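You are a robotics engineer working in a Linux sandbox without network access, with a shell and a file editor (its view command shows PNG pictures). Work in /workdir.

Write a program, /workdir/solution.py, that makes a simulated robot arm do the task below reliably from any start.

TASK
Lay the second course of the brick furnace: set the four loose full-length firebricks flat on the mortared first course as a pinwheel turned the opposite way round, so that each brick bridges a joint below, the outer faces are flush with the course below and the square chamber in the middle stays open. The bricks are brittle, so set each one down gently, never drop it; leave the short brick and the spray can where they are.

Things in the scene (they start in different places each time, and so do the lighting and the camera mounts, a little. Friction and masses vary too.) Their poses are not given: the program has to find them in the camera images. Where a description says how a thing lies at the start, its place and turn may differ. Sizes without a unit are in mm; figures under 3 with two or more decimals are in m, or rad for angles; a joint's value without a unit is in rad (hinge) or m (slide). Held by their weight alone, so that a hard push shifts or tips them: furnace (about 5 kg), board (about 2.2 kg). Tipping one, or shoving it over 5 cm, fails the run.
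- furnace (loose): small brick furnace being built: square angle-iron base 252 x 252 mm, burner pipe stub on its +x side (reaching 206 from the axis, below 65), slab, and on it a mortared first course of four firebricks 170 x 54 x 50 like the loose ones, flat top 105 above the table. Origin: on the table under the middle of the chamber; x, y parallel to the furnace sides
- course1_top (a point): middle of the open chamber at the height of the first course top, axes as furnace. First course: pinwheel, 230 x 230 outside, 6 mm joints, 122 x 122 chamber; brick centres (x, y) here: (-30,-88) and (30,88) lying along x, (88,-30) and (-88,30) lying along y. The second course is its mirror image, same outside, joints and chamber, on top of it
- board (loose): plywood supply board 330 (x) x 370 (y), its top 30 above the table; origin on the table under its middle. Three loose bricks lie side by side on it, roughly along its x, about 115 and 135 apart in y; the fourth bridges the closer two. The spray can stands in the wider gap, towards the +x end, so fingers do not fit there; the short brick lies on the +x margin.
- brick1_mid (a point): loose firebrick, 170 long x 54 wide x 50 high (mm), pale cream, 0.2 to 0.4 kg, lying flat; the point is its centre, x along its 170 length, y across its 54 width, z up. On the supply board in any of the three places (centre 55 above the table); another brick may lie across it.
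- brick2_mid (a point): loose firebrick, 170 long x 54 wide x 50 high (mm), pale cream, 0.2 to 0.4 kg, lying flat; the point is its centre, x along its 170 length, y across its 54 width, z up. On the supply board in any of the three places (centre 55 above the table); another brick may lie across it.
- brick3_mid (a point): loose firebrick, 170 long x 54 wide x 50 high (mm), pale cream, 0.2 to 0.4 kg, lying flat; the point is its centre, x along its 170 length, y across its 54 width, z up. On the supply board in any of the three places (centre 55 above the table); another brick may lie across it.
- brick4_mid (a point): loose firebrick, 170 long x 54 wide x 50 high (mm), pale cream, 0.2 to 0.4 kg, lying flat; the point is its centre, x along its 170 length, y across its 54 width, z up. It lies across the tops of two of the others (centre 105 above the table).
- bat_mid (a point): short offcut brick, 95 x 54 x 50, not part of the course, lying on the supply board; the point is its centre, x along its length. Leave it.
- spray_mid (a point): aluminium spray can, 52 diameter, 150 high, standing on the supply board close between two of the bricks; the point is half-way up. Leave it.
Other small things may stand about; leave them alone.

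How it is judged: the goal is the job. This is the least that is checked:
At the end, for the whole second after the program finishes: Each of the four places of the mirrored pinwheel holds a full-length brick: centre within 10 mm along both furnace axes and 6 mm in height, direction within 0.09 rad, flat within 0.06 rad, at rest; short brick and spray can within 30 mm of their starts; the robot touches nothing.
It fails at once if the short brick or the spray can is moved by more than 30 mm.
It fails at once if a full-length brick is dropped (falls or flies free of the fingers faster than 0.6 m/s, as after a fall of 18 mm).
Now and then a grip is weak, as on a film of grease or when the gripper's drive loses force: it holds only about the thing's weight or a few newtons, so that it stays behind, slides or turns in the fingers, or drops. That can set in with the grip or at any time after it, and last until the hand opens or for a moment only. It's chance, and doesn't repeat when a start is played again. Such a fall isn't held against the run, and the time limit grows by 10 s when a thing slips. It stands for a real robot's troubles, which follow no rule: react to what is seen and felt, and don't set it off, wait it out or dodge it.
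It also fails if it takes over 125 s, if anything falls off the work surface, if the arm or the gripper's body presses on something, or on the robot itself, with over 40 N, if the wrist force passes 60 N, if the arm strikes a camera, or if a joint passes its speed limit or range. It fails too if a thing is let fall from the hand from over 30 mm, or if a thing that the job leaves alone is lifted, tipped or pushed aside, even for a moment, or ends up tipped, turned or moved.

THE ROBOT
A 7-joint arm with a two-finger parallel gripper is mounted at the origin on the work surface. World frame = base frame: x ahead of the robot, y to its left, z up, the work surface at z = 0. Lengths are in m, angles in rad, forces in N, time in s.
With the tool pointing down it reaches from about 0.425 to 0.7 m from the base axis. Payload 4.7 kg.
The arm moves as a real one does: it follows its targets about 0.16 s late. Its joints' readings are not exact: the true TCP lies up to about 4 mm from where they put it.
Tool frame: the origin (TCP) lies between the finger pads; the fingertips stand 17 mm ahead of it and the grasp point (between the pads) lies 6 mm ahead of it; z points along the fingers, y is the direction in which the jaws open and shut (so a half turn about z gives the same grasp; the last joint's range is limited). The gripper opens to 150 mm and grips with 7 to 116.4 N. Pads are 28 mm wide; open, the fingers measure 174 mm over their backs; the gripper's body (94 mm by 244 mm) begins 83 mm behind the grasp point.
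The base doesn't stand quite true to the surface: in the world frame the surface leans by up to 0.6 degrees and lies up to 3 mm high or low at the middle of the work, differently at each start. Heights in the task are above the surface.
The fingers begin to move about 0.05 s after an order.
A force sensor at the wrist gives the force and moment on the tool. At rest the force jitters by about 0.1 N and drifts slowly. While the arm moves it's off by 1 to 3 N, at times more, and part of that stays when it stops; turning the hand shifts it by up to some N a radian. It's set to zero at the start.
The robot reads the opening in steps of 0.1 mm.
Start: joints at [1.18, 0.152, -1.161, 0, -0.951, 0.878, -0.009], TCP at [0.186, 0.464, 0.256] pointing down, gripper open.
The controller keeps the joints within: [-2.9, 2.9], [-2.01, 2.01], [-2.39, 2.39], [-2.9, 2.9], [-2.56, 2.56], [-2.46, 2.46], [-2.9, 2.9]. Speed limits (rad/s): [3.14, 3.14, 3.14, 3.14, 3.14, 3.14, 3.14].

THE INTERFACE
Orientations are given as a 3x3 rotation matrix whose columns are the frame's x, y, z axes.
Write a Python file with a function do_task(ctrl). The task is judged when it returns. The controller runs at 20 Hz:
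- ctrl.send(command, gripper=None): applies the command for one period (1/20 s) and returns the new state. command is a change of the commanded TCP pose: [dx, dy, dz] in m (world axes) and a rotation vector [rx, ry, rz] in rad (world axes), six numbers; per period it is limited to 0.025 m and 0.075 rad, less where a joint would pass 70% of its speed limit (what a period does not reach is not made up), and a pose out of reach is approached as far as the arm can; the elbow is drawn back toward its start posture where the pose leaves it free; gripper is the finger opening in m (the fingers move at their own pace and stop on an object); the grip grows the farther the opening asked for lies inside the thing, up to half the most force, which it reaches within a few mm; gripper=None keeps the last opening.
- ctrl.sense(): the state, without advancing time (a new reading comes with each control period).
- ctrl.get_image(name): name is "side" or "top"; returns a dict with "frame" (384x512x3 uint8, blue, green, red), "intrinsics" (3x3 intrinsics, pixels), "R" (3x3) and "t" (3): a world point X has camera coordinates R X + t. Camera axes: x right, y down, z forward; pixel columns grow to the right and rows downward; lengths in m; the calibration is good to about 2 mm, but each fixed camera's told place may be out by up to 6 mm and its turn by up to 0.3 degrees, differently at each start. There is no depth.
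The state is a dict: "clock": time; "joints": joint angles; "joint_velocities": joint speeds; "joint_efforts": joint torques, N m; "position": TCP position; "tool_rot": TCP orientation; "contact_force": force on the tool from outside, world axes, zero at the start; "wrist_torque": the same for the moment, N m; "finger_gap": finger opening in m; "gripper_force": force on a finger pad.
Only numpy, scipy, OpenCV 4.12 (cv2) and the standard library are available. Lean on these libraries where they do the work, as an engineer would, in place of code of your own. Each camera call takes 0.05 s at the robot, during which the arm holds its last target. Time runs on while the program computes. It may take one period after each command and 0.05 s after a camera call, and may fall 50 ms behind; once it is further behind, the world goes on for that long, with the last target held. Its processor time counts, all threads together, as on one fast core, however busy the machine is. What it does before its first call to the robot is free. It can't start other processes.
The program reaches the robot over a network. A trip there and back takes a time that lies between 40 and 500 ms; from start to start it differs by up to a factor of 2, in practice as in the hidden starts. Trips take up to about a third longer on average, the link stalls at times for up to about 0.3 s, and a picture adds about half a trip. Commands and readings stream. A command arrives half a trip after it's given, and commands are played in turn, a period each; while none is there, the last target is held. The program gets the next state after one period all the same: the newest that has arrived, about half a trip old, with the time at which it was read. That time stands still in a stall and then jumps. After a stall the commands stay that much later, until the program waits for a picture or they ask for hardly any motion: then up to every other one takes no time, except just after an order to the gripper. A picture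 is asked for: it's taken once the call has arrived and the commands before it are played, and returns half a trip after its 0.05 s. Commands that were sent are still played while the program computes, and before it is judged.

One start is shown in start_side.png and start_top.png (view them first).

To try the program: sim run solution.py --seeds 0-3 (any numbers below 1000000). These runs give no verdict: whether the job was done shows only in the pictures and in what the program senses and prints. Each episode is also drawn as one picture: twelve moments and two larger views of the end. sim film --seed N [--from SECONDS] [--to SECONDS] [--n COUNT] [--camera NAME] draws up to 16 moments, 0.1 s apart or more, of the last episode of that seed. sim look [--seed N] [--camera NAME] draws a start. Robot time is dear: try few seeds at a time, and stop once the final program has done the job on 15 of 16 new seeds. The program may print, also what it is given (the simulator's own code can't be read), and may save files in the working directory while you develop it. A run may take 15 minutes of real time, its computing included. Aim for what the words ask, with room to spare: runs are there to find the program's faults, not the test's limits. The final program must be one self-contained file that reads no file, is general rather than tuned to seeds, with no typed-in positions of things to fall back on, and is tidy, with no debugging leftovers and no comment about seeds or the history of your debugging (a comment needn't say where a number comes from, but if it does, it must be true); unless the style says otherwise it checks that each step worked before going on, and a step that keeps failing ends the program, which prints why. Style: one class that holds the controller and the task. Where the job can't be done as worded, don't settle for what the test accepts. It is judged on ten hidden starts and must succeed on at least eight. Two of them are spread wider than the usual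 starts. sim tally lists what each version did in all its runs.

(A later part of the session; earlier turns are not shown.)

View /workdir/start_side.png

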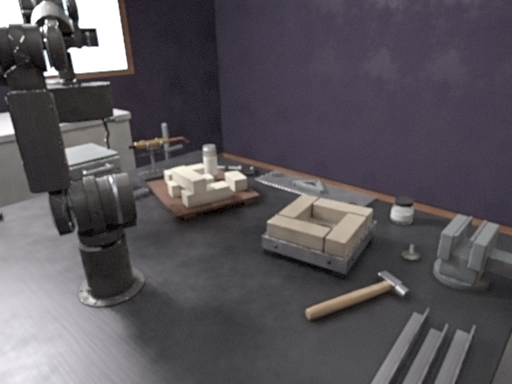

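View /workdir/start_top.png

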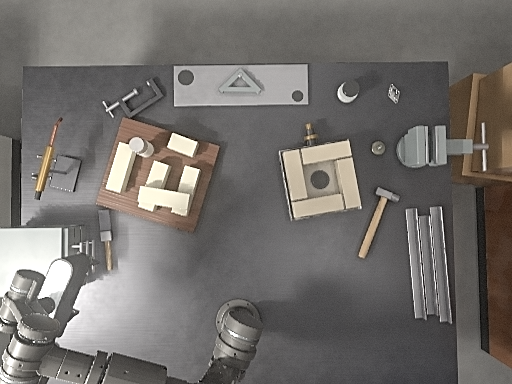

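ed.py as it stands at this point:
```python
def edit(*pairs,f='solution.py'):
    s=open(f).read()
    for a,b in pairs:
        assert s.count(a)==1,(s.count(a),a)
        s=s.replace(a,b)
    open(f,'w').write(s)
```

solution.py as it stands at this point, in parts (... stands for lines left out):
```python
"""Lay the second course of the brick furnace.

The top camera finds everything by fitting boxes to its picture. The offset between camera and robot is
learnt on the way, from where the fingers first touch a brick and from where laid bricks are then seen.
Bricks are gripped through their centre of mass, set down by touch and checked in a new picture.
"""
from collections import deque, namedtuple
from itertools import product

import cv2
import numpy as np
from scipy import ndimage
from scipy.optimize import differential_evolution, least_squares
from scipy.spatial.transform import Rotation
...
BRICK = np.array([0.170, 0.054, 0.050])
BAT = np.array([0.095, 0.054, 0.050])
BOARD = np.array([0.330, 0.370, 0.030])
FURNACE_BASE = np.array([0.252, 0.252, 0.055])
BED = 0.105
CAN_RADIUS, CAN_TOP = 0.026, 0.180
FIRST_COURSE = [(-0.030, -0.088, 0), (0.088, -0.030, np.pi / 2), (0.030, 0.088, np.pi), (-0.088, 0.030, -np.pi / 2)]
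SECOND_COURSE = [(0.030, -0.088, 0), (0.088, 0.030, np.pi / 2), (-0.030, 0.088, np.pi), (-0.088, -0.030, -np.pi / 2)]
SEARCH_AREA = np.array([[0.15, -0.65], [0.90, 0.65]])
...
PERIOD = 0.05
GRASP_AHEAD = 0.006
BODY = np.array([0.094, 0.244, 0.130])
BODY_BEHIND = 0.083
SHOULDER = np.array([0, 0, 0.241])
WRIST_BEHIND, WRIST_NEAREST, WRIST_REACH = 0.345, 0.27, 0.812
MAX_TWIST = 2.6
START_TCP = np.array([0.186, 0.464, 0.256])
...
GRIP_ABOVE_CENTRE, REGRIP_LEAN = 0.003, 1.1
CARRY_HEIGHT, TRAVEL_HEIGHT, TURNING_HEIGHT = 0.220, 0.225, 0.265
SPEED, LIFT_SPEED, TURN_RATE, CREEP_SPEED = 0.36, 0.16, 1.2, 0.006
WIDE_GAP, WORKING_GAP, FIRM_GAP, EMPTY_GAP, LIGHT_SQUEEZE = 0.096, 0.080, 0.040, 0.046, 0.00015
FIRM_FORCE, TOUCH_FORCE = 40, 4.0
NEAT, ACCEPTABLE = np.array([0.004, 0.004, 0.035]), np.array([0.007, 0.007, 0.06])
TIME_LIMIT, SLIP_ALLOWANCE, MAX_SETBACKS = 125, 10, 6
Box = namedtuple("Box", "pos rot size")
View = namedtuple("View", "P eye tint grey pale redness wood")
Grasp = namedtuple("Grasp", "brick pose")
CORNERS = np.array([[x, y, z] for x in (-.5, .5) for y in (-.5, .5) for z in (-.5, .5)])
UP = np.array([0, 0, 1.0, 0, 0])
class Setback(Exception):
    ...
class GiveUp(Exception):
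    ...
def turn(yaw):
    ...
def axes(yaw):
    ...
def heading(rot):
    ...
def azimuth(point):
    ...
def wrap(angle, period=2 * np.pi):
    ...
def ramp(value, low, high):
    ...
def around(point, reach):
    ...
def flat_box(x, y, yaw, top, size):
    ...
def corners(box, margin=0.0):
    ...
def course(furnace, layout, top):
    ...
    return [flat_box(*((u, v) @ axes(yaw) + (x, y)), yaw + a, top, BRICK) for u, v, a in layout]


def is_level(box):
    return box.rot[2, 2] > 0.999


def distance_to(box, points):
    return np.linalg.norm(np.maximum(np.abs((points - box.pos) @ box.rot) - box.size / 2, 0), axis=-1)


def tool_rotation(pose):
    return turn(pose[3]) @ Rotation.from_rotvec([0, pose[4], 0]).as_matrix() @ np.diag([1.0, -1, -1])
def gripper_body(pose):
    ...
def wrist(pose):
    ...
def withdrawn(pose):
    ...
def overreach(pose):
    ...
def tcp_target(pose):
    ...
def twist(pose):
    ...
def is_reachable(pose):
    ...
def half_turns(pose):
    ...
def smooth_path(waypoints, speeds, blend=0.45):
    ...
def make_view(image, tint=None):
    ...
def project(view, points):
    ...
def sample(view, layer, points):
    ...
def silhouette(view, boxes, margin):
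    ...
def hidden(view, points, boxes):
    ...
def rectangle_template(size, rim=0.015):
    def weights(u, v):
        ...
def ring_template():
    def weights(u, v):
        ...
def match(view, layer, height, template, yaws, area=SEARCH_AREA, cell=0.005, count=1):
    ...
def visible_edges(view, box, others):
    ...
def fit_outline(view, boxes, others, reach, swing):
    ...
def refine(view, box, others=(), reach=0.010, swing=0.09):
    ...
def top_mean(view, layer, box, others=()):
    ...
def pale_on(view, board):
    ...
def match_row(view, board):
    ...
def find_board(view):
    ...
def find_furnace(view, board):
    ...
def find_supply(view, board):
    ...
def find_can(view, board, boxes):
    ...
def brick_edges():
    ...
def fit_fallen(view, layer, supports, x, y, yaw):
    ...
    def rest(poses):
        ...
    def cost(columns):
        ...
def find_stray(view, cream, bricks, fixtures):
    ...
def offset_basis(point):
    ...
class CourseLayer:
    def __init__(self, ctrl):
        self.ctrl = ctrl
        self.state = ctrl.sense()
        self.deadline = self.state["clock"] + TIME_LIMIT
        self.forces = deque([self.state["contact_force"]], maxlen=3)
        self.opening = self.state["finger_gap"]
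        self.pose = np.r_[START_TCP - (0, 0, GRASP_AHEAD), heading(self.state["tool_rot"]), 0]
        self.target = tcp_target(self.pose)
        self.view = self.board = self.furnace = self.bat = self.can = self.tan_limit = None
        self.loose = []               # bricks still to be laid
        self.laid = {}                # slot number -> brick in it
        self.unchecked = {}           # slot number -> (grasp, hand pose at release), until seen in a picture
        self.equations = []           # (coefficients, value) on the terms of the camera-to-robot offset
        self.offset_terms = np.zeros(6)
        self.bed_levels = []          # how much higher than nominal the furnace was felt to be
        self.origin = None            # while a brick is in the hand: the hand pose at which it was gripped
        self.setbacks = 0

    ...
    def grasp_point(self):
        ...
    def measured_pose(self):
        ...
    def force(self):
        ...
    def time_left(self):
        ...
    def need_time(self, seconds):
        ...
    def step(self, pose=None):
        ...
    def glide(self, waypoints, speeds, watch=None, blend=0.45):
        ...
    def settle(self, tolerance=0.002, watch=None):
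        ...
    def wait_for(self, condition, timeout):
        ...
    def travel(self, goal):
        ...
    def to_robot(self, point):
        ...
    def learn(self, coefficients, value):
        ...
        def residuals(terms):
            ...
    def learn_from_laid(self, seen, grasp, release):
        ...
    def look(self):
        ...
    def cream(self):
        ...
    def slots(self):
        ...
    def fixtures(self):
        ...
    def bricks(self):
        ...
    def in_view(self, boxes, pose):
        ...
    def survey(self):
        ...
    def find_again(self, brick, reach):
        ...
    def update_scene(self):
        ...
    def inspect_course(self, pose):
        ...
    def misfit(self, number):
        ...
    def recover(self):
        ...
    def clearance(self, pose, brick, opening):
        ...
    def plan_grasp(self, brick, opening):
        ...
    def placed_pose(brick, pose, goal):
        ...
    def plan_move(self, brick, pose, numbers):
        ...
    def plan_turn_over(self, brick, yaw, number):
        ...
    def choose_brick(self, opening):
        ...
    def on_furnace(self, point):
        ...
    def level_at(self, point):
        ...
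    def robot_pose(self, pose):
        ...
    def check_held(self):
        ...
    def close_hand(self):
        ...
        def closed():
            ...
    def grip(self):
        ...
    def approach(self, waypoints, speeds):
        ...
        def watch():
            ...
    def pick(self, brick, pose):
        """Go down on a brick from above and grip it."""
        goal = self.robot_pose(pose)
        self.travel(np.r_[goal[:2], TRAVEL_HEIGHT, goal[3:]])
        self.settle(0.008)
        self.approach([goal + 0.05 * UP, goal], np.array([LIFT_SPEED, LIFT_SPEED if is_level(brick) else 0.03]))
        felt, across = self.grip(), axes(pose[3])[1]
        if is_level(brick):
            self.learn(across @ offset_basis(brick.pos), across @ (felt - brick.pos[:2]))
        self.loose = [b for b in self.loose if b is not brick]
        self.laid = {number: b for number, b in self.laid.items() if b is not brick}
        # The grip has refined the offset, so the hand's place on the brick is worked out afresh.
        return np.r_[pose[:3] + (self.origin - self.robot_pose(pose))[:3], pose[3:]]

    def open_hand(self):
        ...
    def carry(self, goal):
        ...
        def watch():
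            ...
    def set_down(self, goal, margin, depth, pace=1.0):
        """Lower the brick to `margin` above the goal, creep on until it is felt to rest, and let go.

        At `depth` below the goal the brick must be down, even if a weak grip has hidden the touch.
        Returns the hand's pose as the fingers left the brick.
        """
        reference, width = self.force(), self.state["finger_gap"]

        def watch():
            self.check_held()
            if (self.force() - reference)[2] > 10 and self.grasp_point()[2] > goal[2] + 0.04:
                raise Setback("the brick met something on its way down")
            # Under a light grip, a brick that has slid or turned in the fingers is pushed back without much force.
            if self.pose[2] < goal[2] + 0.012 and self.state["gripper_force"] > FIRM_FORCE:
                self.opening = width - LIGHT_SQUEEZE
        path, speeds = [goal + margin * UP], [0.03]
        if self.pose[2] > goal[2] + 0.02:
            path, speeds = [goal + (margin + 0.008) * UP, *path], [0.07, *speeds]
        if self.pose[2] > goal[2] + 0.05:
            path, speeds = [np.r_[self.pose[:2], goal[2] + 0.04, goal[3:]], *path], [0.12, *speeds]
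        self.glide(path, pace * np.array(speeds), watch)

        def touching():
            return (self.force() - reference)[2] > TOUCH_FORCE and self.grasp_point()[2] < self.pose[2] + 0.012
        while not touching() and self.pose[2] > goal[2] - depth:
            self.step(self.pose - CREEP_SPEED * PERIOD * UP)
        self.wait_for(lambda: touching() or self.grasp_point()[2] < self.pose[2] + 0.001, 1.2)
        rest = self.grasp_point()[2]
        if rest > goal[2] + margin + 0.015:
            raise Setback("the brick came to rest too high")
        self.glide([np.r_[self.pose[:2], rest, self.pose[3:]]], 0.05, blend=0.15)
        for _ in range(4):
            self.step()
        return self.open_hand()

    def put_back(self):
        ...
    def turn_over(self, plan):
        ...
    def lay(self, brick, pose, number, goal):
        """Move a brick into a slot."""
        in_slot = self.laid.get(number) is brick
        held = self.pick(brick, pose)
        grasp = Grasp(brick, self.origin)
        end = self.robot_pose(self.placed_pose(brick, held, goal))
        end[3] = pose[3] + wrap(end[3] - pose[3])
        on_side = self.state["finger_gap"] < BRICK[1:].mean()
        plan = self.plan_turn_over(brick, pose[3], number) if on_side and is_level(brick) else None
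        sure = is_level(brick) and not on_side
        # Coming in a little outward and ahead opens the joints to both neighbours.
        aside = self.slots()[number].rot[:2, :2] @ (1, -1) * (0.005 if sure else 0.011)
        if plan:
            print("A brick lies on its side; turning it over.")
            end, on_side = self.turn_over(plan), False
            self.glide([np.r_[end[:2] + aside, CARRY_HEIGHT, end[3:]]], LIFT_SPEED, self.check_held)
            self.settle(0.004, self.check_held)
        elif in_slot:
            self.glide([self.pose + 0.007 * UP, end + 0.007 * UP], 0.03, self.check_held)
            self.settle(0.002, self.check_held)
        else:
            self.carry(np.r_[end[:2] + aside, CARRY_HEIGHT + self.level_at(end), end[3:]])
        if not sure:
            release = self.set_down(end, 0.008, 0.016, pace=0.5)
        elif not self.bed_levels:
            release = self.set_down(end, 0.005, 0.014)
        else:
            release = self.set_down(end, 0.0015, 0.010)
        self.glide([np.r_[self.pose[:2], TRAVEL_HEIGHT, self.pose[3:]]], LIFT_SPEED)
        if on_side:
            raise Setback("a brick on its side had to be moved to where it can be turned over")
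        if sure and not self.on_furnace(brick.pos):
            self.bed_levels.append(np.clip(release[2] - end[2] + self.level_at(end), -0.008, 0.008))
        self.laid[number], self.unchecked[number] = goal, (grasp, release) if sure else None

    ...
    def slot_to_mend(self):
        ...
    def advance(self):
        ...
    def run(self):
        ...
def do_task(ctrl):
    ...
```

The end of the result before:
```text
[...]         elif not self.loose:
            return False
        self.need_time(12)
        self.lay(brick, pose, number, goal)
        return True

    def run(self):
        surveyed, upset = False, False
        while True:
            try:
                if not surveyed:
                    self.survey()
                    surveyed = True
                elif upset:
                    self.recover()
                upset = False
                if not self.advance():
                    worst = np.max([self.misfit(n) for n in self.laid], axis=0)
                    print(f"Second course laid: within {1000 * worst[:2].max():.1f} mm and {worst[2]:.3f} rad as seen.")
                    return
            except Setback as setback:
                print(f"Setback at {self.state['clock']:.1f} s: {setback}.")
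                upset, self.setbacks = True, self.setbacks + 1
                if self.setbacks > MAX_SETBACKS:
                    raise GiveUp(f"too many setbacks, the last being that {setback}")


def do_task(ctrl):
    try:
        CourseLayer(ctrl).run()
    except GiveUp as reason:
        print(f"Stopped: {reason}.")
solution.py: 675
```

```bash
cd /workdir; python3 - <<'E'
from ed import edit
edit(("""        self.loose = [b for b in self.loose if b is not brick]
        self.laid = {number: b for number, b in self.laid.items() if b is not brick}
""","""        self.loose = [b for b in self.loose if not is_same(b, brick)]
        self.laid = {number: b for number, b in self.laid.items() if not is_same(b, brick)}
"""),
("def distance_to(","""def is_same(box, other):
    return np.linalg.norm(box.pos - other.pos) < 0.025


def distance_to("""),
("""        self.glide([np.r_[self.pose[:2], rest, self.pose[3:]]], 0.05, blend=0.15)
        for _ in range(4):
            self.step()
""","""        # Ease off what the creep has overshot, but let a brick that touched early be pushed home.
        self.glide([np.r_[self.pose[:2], min(rest, goal[2] + margin), self.pose[3:]]], 0.05, blend=0.15)
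        for _ in range(4):
            self.step()
        self.wait_for(lambda: self.grasp_point()[2] < self.pose[2] + 0.003, 0.6)
"""),
("""        self.unchecked = {}           # slot number -> (grasp, hand pose at release), until seen in a picture""","""        self.unchecked = {}           # slot number, until seen -> (grasp, hand pose at release) if fit to learn from"""),
("""        self.laid[number], self.unchecked[number] = goal, (grasp, release) if sure else None""","""        self.laid[number] = goal
        self.unchecked[number] = (grasp, release) if sure else None"""),
("Bricks are gripped through their centre of mass, set down by touch and checked in a new picture.\n","Bricks are gripped through their centre of mass, set down by touch and checked in a new picture. One that\nslips is looked for and fetched again, and turned over if it has rolled onto its side.\n"),
)
E
sed -n 356,740p solution.py; awk 'length>120{print FILENAME": "FNR}' solution.py; for s in 157 122 140 158; do sim run solution.py --seeds $s; done
```

```text
    pale, yaws = pale_on(view, board), heading(board.rot) + np.radians(np.arange(60, 121, 5))
    _, *pose = match(view, pale, level + BRICK[2], rectangle_template(BRICK), yaws, area, 0.004)[0]
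    fits = [refine(view, flat_box(*pose, level + BRICK[2], BRICK), reach=0.025, swing=0.33)]
    for _, *pose in match_row(view, board):
        fits.append(refine(view, flat_box(*pose, level, BRICK), [fits[0][0]], reach=0.014, swing=0.15))
    bricks = [box for box, _ in fits]
    pale = pale * (1 - silhouette(view, bricks, 0.004))
    _, *pose = match(view, pale, level, rectangle_template(BAT), np.radians(np.arange(0, 180, 10)), area)[0]
    fits.append(refine(view, flat_box(*pose, level, BAT), bricks))
    if min(contrast for _, contrast in fits) < 3:
        raise Setback("not all loose bricks are to be seen")
    return bricks, fits[-1][0]


def find_can(view, board, boxes):
    """The can's axis: a grey column on the board, with a round top."""
    metal = (1 - view.wood) * ramp(view.grey, 70, 110) * silhouette(view, [board], 0)
    metal *= 1 - silhouette(view, boxes, 0.003) * (0.5 + 0.5 * view.pale)
    u, v = np.meshgrid(np.arange(-0.125, 0.126, 0.0025), np.arange(-0.12, 0.121, 0.0025))
    spots = np.column_stack([u.ravel(), v.ravel(), np.zeros(u.size)]) @ board.rot.T + (*board.pos[:2], 0)
    angles = np.linspace(0, 2 * np.pi, 24, endpoint=False)
    circle = np.column_stack([np.cos(angles), np.sin(angles), 0 * angles])
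    column = np.vstack([circle[::3] * 0.018 + (0, 0, z) for z in (0.04, 0.11, CAN_TOP)])
    rating = sample(view, metal, spots[:, None] + column).mean(axis=1)
    if rating.max() < 0.35:
        raise Setback("the spray can is not to be seen")
    spots = spots[rating > 0.8 * rating.max()]
    inner, outer = (sample(view, view.grey, spots[:, None] + circle * radius + (0, 0, CAN_TOP))
                    for radius in (CAN_RADIUS - 0.004, CAN_RADIUS + 0.002))
    return spots[np.sqrt(np.abs(inner - outer)).mean(axis=1).argmax(), :2]


def brick_edges():
    """Points on a brick's twelve edges, each with the normals of the two faces that meet there."""
    rows = []
    for axis, count in enumerate((12, 4, 4)):
        along, first, second = np.roll(np.eye(3), -axis, axis=0)
        rows += [((share * along + (a * first + b * second) / 2) * BRICK, a * first, b * second)
                 for share in (np.arange(count) + 0.5) / count - 0.5 for a in (-1, 1) for b in (-1, 1)]
    return np.array(rows).transpose(1, 0, 2)


def fit_fallen(view, layer, supports, x, y, yaw):
    """The pose near (x, y, yaw), level or leaning, in which a brick rests on the supports and fits the picture."""
    cell, low = 0.002, np.array([x, y]) - 0.16
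    ground = np.zeros((160, 160), np.float32)
    for box in sorted(supports, key=lambda b: b.pos[2] + b.size[2] / 2):
        outline = np.round((corners(box, -0.003)[:, :2] - low) / cell).astype(np.int32)
        cv2.fillConvexPoly(ground, cv2.convexHull(outline), box.pos[2] + box.size[2] / 2)
    underside = np.array([(u, v, -.5) for u in np.linspace(-.5, .5, 22) for v in np.linspace(-.5, .5, 5)]) * BRICK
    edges = brick_edges()

    def rest(poses):
        """Centres and rotations for rows of (x, y, yaw, pitch, roll), each lowered until it touches."""
        rots = Rotation.from_euler("ZYX", poses[:, 2:]).as_matrix()
        points = underside @ rots.transpose(0, 2, 1)
        cells = ((points[..., :2] + poses[:, None, :2] - low) / cell + 0.5).astype(int)
        heights = (ground[cells[..., 1], cells[..., 0]] - points[..., 2]).max(axis=1)
        return np.column_stack([poses[:, :2], heights]), rots

    def cost(columns):
        centres, rots = rest(columns.T)
        rocked = [rest(columns.T + (0, 0, 0, *tilt))[0][:, 2] for tilt in ((.06, 0), (-.06, 0), (0, .15), (0, -.15))]
        wobble = np.maximum(centres[:, 2] - np.min(rocked, axis=0) - 0.0005, 0)
        points, first, second = edges[:, None] @ rots.transpose(0, 2, 1)
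        points = points + centres[:, None]
        sight = view.eye - points
        facing = [(sight * normal).sum(axis=-1) > 0 for normal in (first, second)]
        outline, crease = facing[0] ^ facing[1], facing[0] & facing[1]
        outward = np.cross(np.cross(first, second), sight)
        outward *= (np.sign((outward * (first + second)).sum(axis=-1)) / np.linalg.norm(outward, axis=-1))[..., None]
        step, change = (sample(view, values, points - reach * outward) - sample(view, values, points + reach * outward)
                        for values, reach in ((view.grey, 0.0025), (layer, 0.005)))
        contrast = np.sqrt(np.where(outline, np.maximum(step, 0), np.abs(step)) + 10) - np.sqrt(10)
        fit = ((contrast + 4 * change) * outline + 0.3 * contrast * crease).sum(axis=1) / outline.sum(axis=1)
        return 1000 * wobble + 10 * centres[:, 2] - fit

    bounds = [(x - 0.04, x + 0.04), (y - 0.04, y + 0.04), (yaw - 0.3, yaw + 0.3), (-0.8, 0.8), (-0.7, 0.7)]
    level, leaning = (differential_evolution(cost, limits, strategy="rand1bin", maxiter=rounds, popsize=16, tol=0,
                                             mutation=(0.3, 0.7), recombination=0.9, seed=0, polish=False,
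                                             vectorized=True, updating="deferred")
                      for limits, rounds in ((bounds[:3] + [(0, 0)] * 2, 35), (bounds, 70)))
    best = leaning if leaning.fun < level.fun - 0.7 and np.any(np.abs(leaning.x[3:]) > (0.06, 0.15)) else level
    (centre,), (rot,) = rest(best.x[None])
    return Box(centre, rot, BRICK), -best.fun


def find_stray(view, cream, bricks, fixtures):
    """A fallen brick anywhere on the bench, given the bricks that are accounted for; None if there is none."""
    known = silhouette(view, bricks, 0.003)
    layer = cream * (1 - 0.7 * known)
    _, *pose = match(view, layer, 0.09, rectangle_template(BRICK), np.radians(np.arange(0, 180, 7.5)))[0]
    box, fit = fit_fallen(view, layer, bricks + fixtures, *pose)
    if is_level(box):
        box, _ = refine(view, box, bricks + fixtures, 0.005, 0.03)
    return box if fit > 3 and top_mean(view, cream * (1 - known), box) > 0.15 else None


def offset_basis(point):
    """The camera-to-robot offset is affine over the bench: this matrix times six terms of unit prior spread."""
    return np.kron(np.eye(2), [0.006, 0.008 * (point[0] - 0.5), 0.008 * point[1]])


# ---------------------------------------------------------------- the task

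class CourseLayer:
    def __init__(self, ctrl):
        self.ctrl = ctrl
        self.state = ctrl.sense()
        self.deadline = self.state["clock"] + TIME_LIMIT
        self.forces = deque([self.state["contact_force"]], maxlen=3)
        self.opening = self.state["finger_gap"]
        self.pose = np.r_[START_TCP - (0, 0, GRASP_AHEAD), heading(self.state["tool_rot"]), 0]
        self.target = tcp_target(self.pose)
        self.view = self.board = self.furnace = self.bat = self.can = self.tan_limit = None
        self.loose = []               # bricks still to be laid
        self.laid = {}                # slot number -> brick in it
        self.unchecked = {}           # slot number, until seen -> (grasp, hand pose at release) if fit to learn from
        self.equations = []           # (coefficients, value) on the terms of the camera-to-robot offset
        self.offset_terms = np.zeros(6)
        self.bed_levels = []          # how much higher than nominal the furnace was felt to be
        self.origin = None            # while a brick is in the hand: the hand pose at which it was gripped
        self.setbacks = 0

    # ---- moving

    def grasp_point(self):
        return self.state["position"] + GRASP_AHEAD * self.state["tool_rot"][:, 2]

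    def measured_pose(self):
        yaw = self.pose[3] + wrap(heading(self.state["tool_rot"]) - self.pose[3])
        return np.r_[self.grasp_point(), yaw, self.pose[4]]

    def force(self):
        """The force on the tool, without single-reading spikes."""
        return np.median(self.forces, axis=0)

    def time_left(self):
        return self.deadline - self.state["clock"]

    def need_time(self, seconds):
        if self.time_left() < seconds:
            raise GiveUp("time has run out")

    def step(self, pose=None):
        """Command one period toward a new hand pose, within the controller's limits, or gently toward the last."""
        most_shift, most_spin = (0.004, 0.012) if pose is None else (0.024, 0.072)
        if pose is not None:
            self.pose = np.array(pose)
        (position, rot), (old_position, old_rot) = tcp_target(self.pose), self.target
        shift, spin = position - old_position, Rotation.from_matrix(rot @ old_rot.T).as_rotvec()
        shift *= most_shift / max(np.linalg.norm(shift), most_shift)
        spin *= most_spin / max(np.linalg.norm(spin), most_spin)
        self.target = old_position + shift, Rotation.from_rotvec(spin).as_matrix() @ old_rot
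        self.state = self.ctrl.send(np.r_[shift, spin], self.opening)
        self.forces.append(self.state["contact_force"])

    def glide(self, waypoints, speeds, watch=None, blend=0.45):
        for pose in smooth_path([self.pose, *waypoints], speeds, blend):
            self.step(pose)
            if watch:
                watch()

    def settle(self, tolerance=0.002, watch=None):
        """Wait until the arm is at its target, making up any motion that the controller has dropped."""
        position, rot = tcp_target(self.pose)
        for _ in range(3):
            since, place = self.state["clock"], self.state["position"]
            while self.state["clock"] - since < 0.9:
                miss = np.linalg.norm(self.state["position"] - position)
                skew = Rotation.from_matrix(self.state["tool_rot"] @ rot.T).magnitude()
                if miss < tolerance and skew < 0.01 + 2 * tolerance:
                    return
                if np.linalg.norm(self.state["position"] - place) > 0.002:
                    since, place = self.state["clock"], self.state["position"]
                self.step()
                if watch:
                    watch()
            self.target = self.state["position"].copy(), self.state["tool_rot"].copy()
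        raise Setback("the arm does not reach its target")

    def wait_for(self, condition, timeout):
        start = self.state["clock"]
        while not condition():
            if self.state["clock"] - start > timeout:
                return False
            self.step()
        return True

    def travel(self, goal):
        """Move the empty hand to a pose at travel height, on an arc round the base."""
        start = np.r_[self.pose[:2], max(self.pose[2], TRAVEL_HEIGHT), self.pose[3:]]
        share = np.linspace(0, 1, 7)[:, None]
        arc = start + share * (goal - start)
        radius = np.hypot(*start[:2]) + share * (np.hypot(*goal[:2]) - np.hypot(*start[:2]))
        angle = azimuth(start) + share * (azimuth(goal) - azimuth(start))
        arc[:, :2] = radius * np.hstack([np.cos(angle), np.sin(angle)])
        self.glide(arc, np.r_[LIFT_SPEED, np.full(6, SPEED)])

    # ---- camera and robot

    def to_robot(self, point):
        return point[:2] + offset_basis(point) @ self.offset_terms

    def learn(self, coefficients, value):
        """Add one measurement of the camera-to-robot offset and solve for it again."""
        self.equations.append((coefficients, value))
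        a, b = (np.array(column) / 0.001 for column in zip(*self.equations))

        def residuals(terms):
            misfit = a @ terms - b
            return np.r_[misfit / (1 + (misfit / 2) ** 2) ** 0.25, terms]
        self.offset_terms = least_squares(residuals, self.offset_terms).x

    def learn_from_laid(self, seen, grasp, release):
        """A brick lies centred between the jaws, and as far along them as it was when picked up."""
        (along, across), (picked_along, _) = axes(release[3]), axes(grasp.pose[3])
        miss = release[:2] - seen.pos[:2]
        self.learn(across @ offset_basis(seen.pos), across @ miss)
        self.learn(along @ offset_basis(seen.pos) - picked_along @ offset_basis(grasp.brick.pos),
                   along @ miss - picked_along @ (grasp.pose[:2] - grasp.brick.pos[:2]))

    # ---- looking

    def look(self):
        self.view = make_view(self.ctrl.get_image("top"), self.view and self.view.tint)
        self.state = self.ctrl.sense()

    def cream(self):
        """The layer of loose-brick colour, as against the first course's tan."""
        return self.view.pale * ramp(self.view.redness, self.tan_limit + 0.008, self.tan_limit - 0.008)

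    def slots(self):
        return course(self.furnace, SECOND_COURSE, BED + BRICK[2])

    def fixtures(self):
        return [self.board, flat_box(*self.furnace, FURNACE_BASE[2], FURNACE_BASE),
                *course(self.furnace, FIRST_COURSE, BED)]

    def bricks(self):
        return [*self.loose, *self.laid.values(), self.bat]

    def in_view(self, boxes, pose):
        """Whether the arm at a pose leaves the boxes open to the top camera."""
        arm = Box(np.r_[pose[:2] / 2, pose[2] + 0.40], turn(azimuth(pose)),
                  np.array([np.hypot(*pose[:2]) + 0.12, 0.19, 0.2]))
        points = np.vstack([corners(box, 0.006) for box in boxes])
        return not hidden(self.view, points, [arm, gripper_body(pose)]).any()

    def survey(self):
        self.look()
        self.board = find_board(self.view)
        self.furnace = find_furnace(self.view, self.board)
        self.loose, self.bat = find_supply(self.view, self.board)
        self.can = find_can(self.view, self.board, self.bricks())
        groups = self.loose, course(self.furnace, FIRST_COURSE, BED)
        self.tan_limit = np.mean([[top_mean(self.view, self.view.redness, b) for b in group] for group in groups])

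    def find_again(self, brick, reach):
        """A known brick in the latest picture, or None if it is no longer there."""
        others = [b for b in self.bricks() if b is not brick]
        seen, contrast = refine(self.view, brick, others + self.fixtures(), reach)
        pale, redness = (top_mean(self.view, layer, seen, others) for layer in (self.view.pale, self.view.redness))
        is_tan = self.on_furnace(seen.pos) and redness > self.tan_limit + 0.003
        return seen if contrast > 3.5 and pale > 0.6 and not is_tan else None

    def update_scene(self):
        """Take a picture and update every brick that the arm leaves in view; returns whether all were found."""
        self.look()
        count = len(self.bricks())
        for number, brick in list(self.laid.items()):
            if self.in_view([brick], self.pose):
                seen = self.laid[number] = self.find_again(brick, 0.018 if number in self.unchecked else 0.010)
                laying = self.unchecked.pop(number, None)
                if seen is None:
                    del self.laid[number]
                elif laying:
                    self.learn_from_laid(seen, *laying)
        found = [self.find_again(b, 0.007) if is_level(b) and self.in_view([b], self.pose) else b for b in self.loose]
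        self.loose = [b for b in found if b is not None]
        return len(self.bricks()) == count

    def inspect_course(self, pose):
        """Check the laid bricks from a hand pose, swung aside as far as it takes to uncover them."""
        swing = 0.04 * np.sign(self.board.pos[1] - self.furnace[1])
        while not self.in_view(list(self.laid.values()), pose) and abs(azimuth(pose)) < azimuth(START_TCP):
            pose = np.r_[turn(swing) @ pose[:3], pose[3] + swing, pose[4]]
        self.travel(pose)
        self.settle(0.02)
        if not self.update_scene():
            raise Setback("a brick is not where it was left")

    def misfit(self, number):
        """How a laid brick lies in its slot: along, across and turned."""
        slot, brick = self.slots()[number], self.laid[number]
        shift = (brick.pos - slot.pos) @ slot.rot
        return np.abs(np.r_[shift[:2], wrap(heading(brick.rot) - heading(slot.rot), np.pi)])

    def recover(self):
        """Free the hand, swing the arm clear of the bench and account for all four bricks."""
        if self.origin is not None:
            self.put_back()
        self.opening = WORKING_GAP
        spot = START_TCP * (1, np.copysign(1, self.pose[1]), 1)
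        self.travel(min(half_turns(np.r_[spot, azimuth(spot), 0]), key=lambda p: abs(p[3] - self.pose[3])))
        self.settle(0.02)
        self.loose = [b for b in self.loose if is_level(b)]
        self.update_scene()
        while len(self.loose) + len(self.laid) < 4:
            stray = find_stray(self.view, self.cream(), self.bricks(), self.fixtures())
            if stray is None:
                raise Setback("a brick cannot be found")
            self.loose.append(stray)

    # ---- planning

    def clearance(self, pose, brick, opening):
        """The least room round the open fingers and the gripper's body, less the room wanted."""
        rot, others = tool_rotation(pose), [b for b in self.bricks() if b is not brick] + self.fixtures()
        finger = np.array([(x, side * (opening / 2 + y), z) for x in (-0.014, 0, 0.014) for side in (-1, 1)
                           for y in (0, 0.012) for z in (0.011, -0.015, -0.04, -0.07)]) @ rot.T + pose[:3]
        body = gripper_body(pose)
        face = np.array([(x, y, 0.5) for x in (-.5, 0, .5) for y in np.linspace(-.5, .5, 9)]) * BODY @ rot.T + body.pos
        rim = np.linspace(0, 2 * np.pi, 16, endpoint=False)
        can = np.array([(*(self.can + CAN_RADIUS * axes(a)[0]), z) for a in rim for z in np.arange(CAN_TOP, 0.1, -0.02)])
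        return min(distance_to(body, can).min() - 0.014,
                   np.linalg.norm(finger[:, :2] - self.can, axis=1).min() - CAN_RADIUS - 0.010,
                   min(distance_to(b, finger).min() for b in others) - 0.004,
                   min(distance_to(b, face).min() for b in others) - 0.008)

    def plan_grasp(self, brick, opening):
        """A hand pose on a brick: through its centre and upright, or as near to that as there is room for."""
        yaw, slope = heading(brick.rot), -np.arcsin(brick.rot[2, 0])
        options = [(shift, lean) for shift in np.arange(-0.05, 0.051, 0.005) for lean in np.arange(-0.35, 0.36, 0.05)]
        best = -np.inf, None
        for shift, lean in sorted(options, key=lambda o: abs(o[0]) / 0.02 + abs(o[1]) / 0.35):
            pose = np.r_[brick.pos + brick.rot @ (shift, 0, GRIP_ABOVE_CENTRE), yaw, slope + lean]
            room = self.clearance(pose, brick, opening)
            if room >= 0:
                return pose, room
            if room > best[0]:
                best = room, pose
        return best[1], best[0]

    @staticmethod
    def placed_pose(brick, pose, goal):
        """The hand pose that holds a brick at a goal box, given the pose that holds it where it lies."""
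        held = (pose[:3] - brick.pos) @ brick.rot
        yaw = pose[3] - heading(brick.rot)
        lean = pose[4] + np.cos(yaw) * np.arcsin(brick.rot[2, 0])
        return np.r_[goal.pos + goal.rot @ (held[0], 0, held[2]), heading(goal.rot) + yaw, lean]

    def plan_move(self, brick, pose, numbers):
        """The best (slot number, grasp pose, goal box) for a brick: little turning, far slots first, in reach."""
        plans = []
        for number in numbers:
            slot = self.slots()[number]
            for grip in half_turns(pose):
                for goal in slot, slot._replace(rot=slot.rot @ turn(np.pi)):
                    end = self.placed_pose(brick, grip, goal)
                    end[3] = grip[3] + wrap(end[3] - grip[3])
                    cost = 0.3 * abs(grip[3] - self.pose[3]) + abs(end[3] - grip[3])
                    cost += 100 * (abs(twist(end)) > MAX_TWIST)
                    cost += 60 * max(overreach(end + 0.05 * UP), 0) - 5 * np.linalg.norm(slot.pos - self.board.pos)
                    plans.append((cost, number, grip, goal))
        return min(plans, key=lambda plan: plan[0])[1:]

    def plan_turn_over(self, brick, yaw, number):
        """Hand poses on a brick: lying on its side, stood on the furnace, gripped anew, and laid.

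        The hand holds the standing brick from either side of the line to the base, well away from the wrist's
        singularity on that line. Returns None if there is no room.
        """
        slot = self.slots()[number]
        spot = np.r_[slot.pos[:2] - 0.012 * slot.rot[:2, 0], BED + BRICK[0] / 2]
        inward = azimuth(spot) - np.pi
        plans = []
        for lean, side in product((-0.6, 0.6, -0.45, 0.45), (-1, 1)):
            first, second = inward + side * np.pi / 4 * (1 if lean < 0 else -3), inward - side * np.pi / 4
            last = second + wrap(heading(slot.rot) - second, np.pi)
            plan = [np.r_[brick.pos + (0, 0, GRIP_ABOVE_CENTRE), yaw, lean],
                    np.r_[spot, first, lean - np.copysign(np.pi / 2, lean)],
                    np.r_[spot + turn(second)[:, 0] * GRIP_ABOVE_CENTRE, second, REGRIP_LEAN],
                    np.r_[slot.pos + (0, 0, GRIP_ABOVE_CENTRE), last, REGRIP_LEAN - np.pi / 2]]
            if all(is_reachable(p) and self.clearance(p, brick, WORKING_GAP) > -0.002 for p in plan):
solution.py: 680
seed 157: ran (75.72 s, 0.62 s of it while the program computed)
  peaks (forces smoothed over 0.04 s; joint_speed as a share of its limit): {'wrist_N': 12.53, 'joint_speed': 0.42}
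  printed:
    Second course laid: within 1.9 mm and 0.009 rad as seen.
seed 157 drawn, picture: /workdir/pics/film_37_157.png
1 run
seed 122: ran (62.73 s, 0.59 s of it while the program computed)
  peaks (forces smoothed over 0.04 s; joint_speed as a share of its limit): {'wrist_N': 18.4, 'joint_speed': 0.55}
  printed:
    Second course laid: within 2.1 mm and 0.016 rad as seen.
seed 122 drawn, picture: /workdir/pics/film_38_122.png
1 run
seed 140: ran (59.7 s, 0.59 s of it while the program computed)
  peaks (forces smoothed over 0.04 s; joint_speed as a share of its limit): {'wrist_N': 16.47, 'joint_speed': 0.61}
  printed:
    Second course laid: within 2.1 mm and 0.009 rad as seen.
seed 140 drawn, picture: /workdir/pics/film_39_140.png
1 run
seed 158: ran (58.98 s, 0.66 s of it while the program computed)
  peaks (forces smoothed over 0.04 s; joint_speed as a share of its limit): {'wrist_N': 13.24, 'joint_speed': 0.55}
  printed:
    Second course laid: within 3.1 mm and 0.018 rad as seen.
seed 158 drawn, picture: /workdir/pics/film_40_158.png
1 run
```

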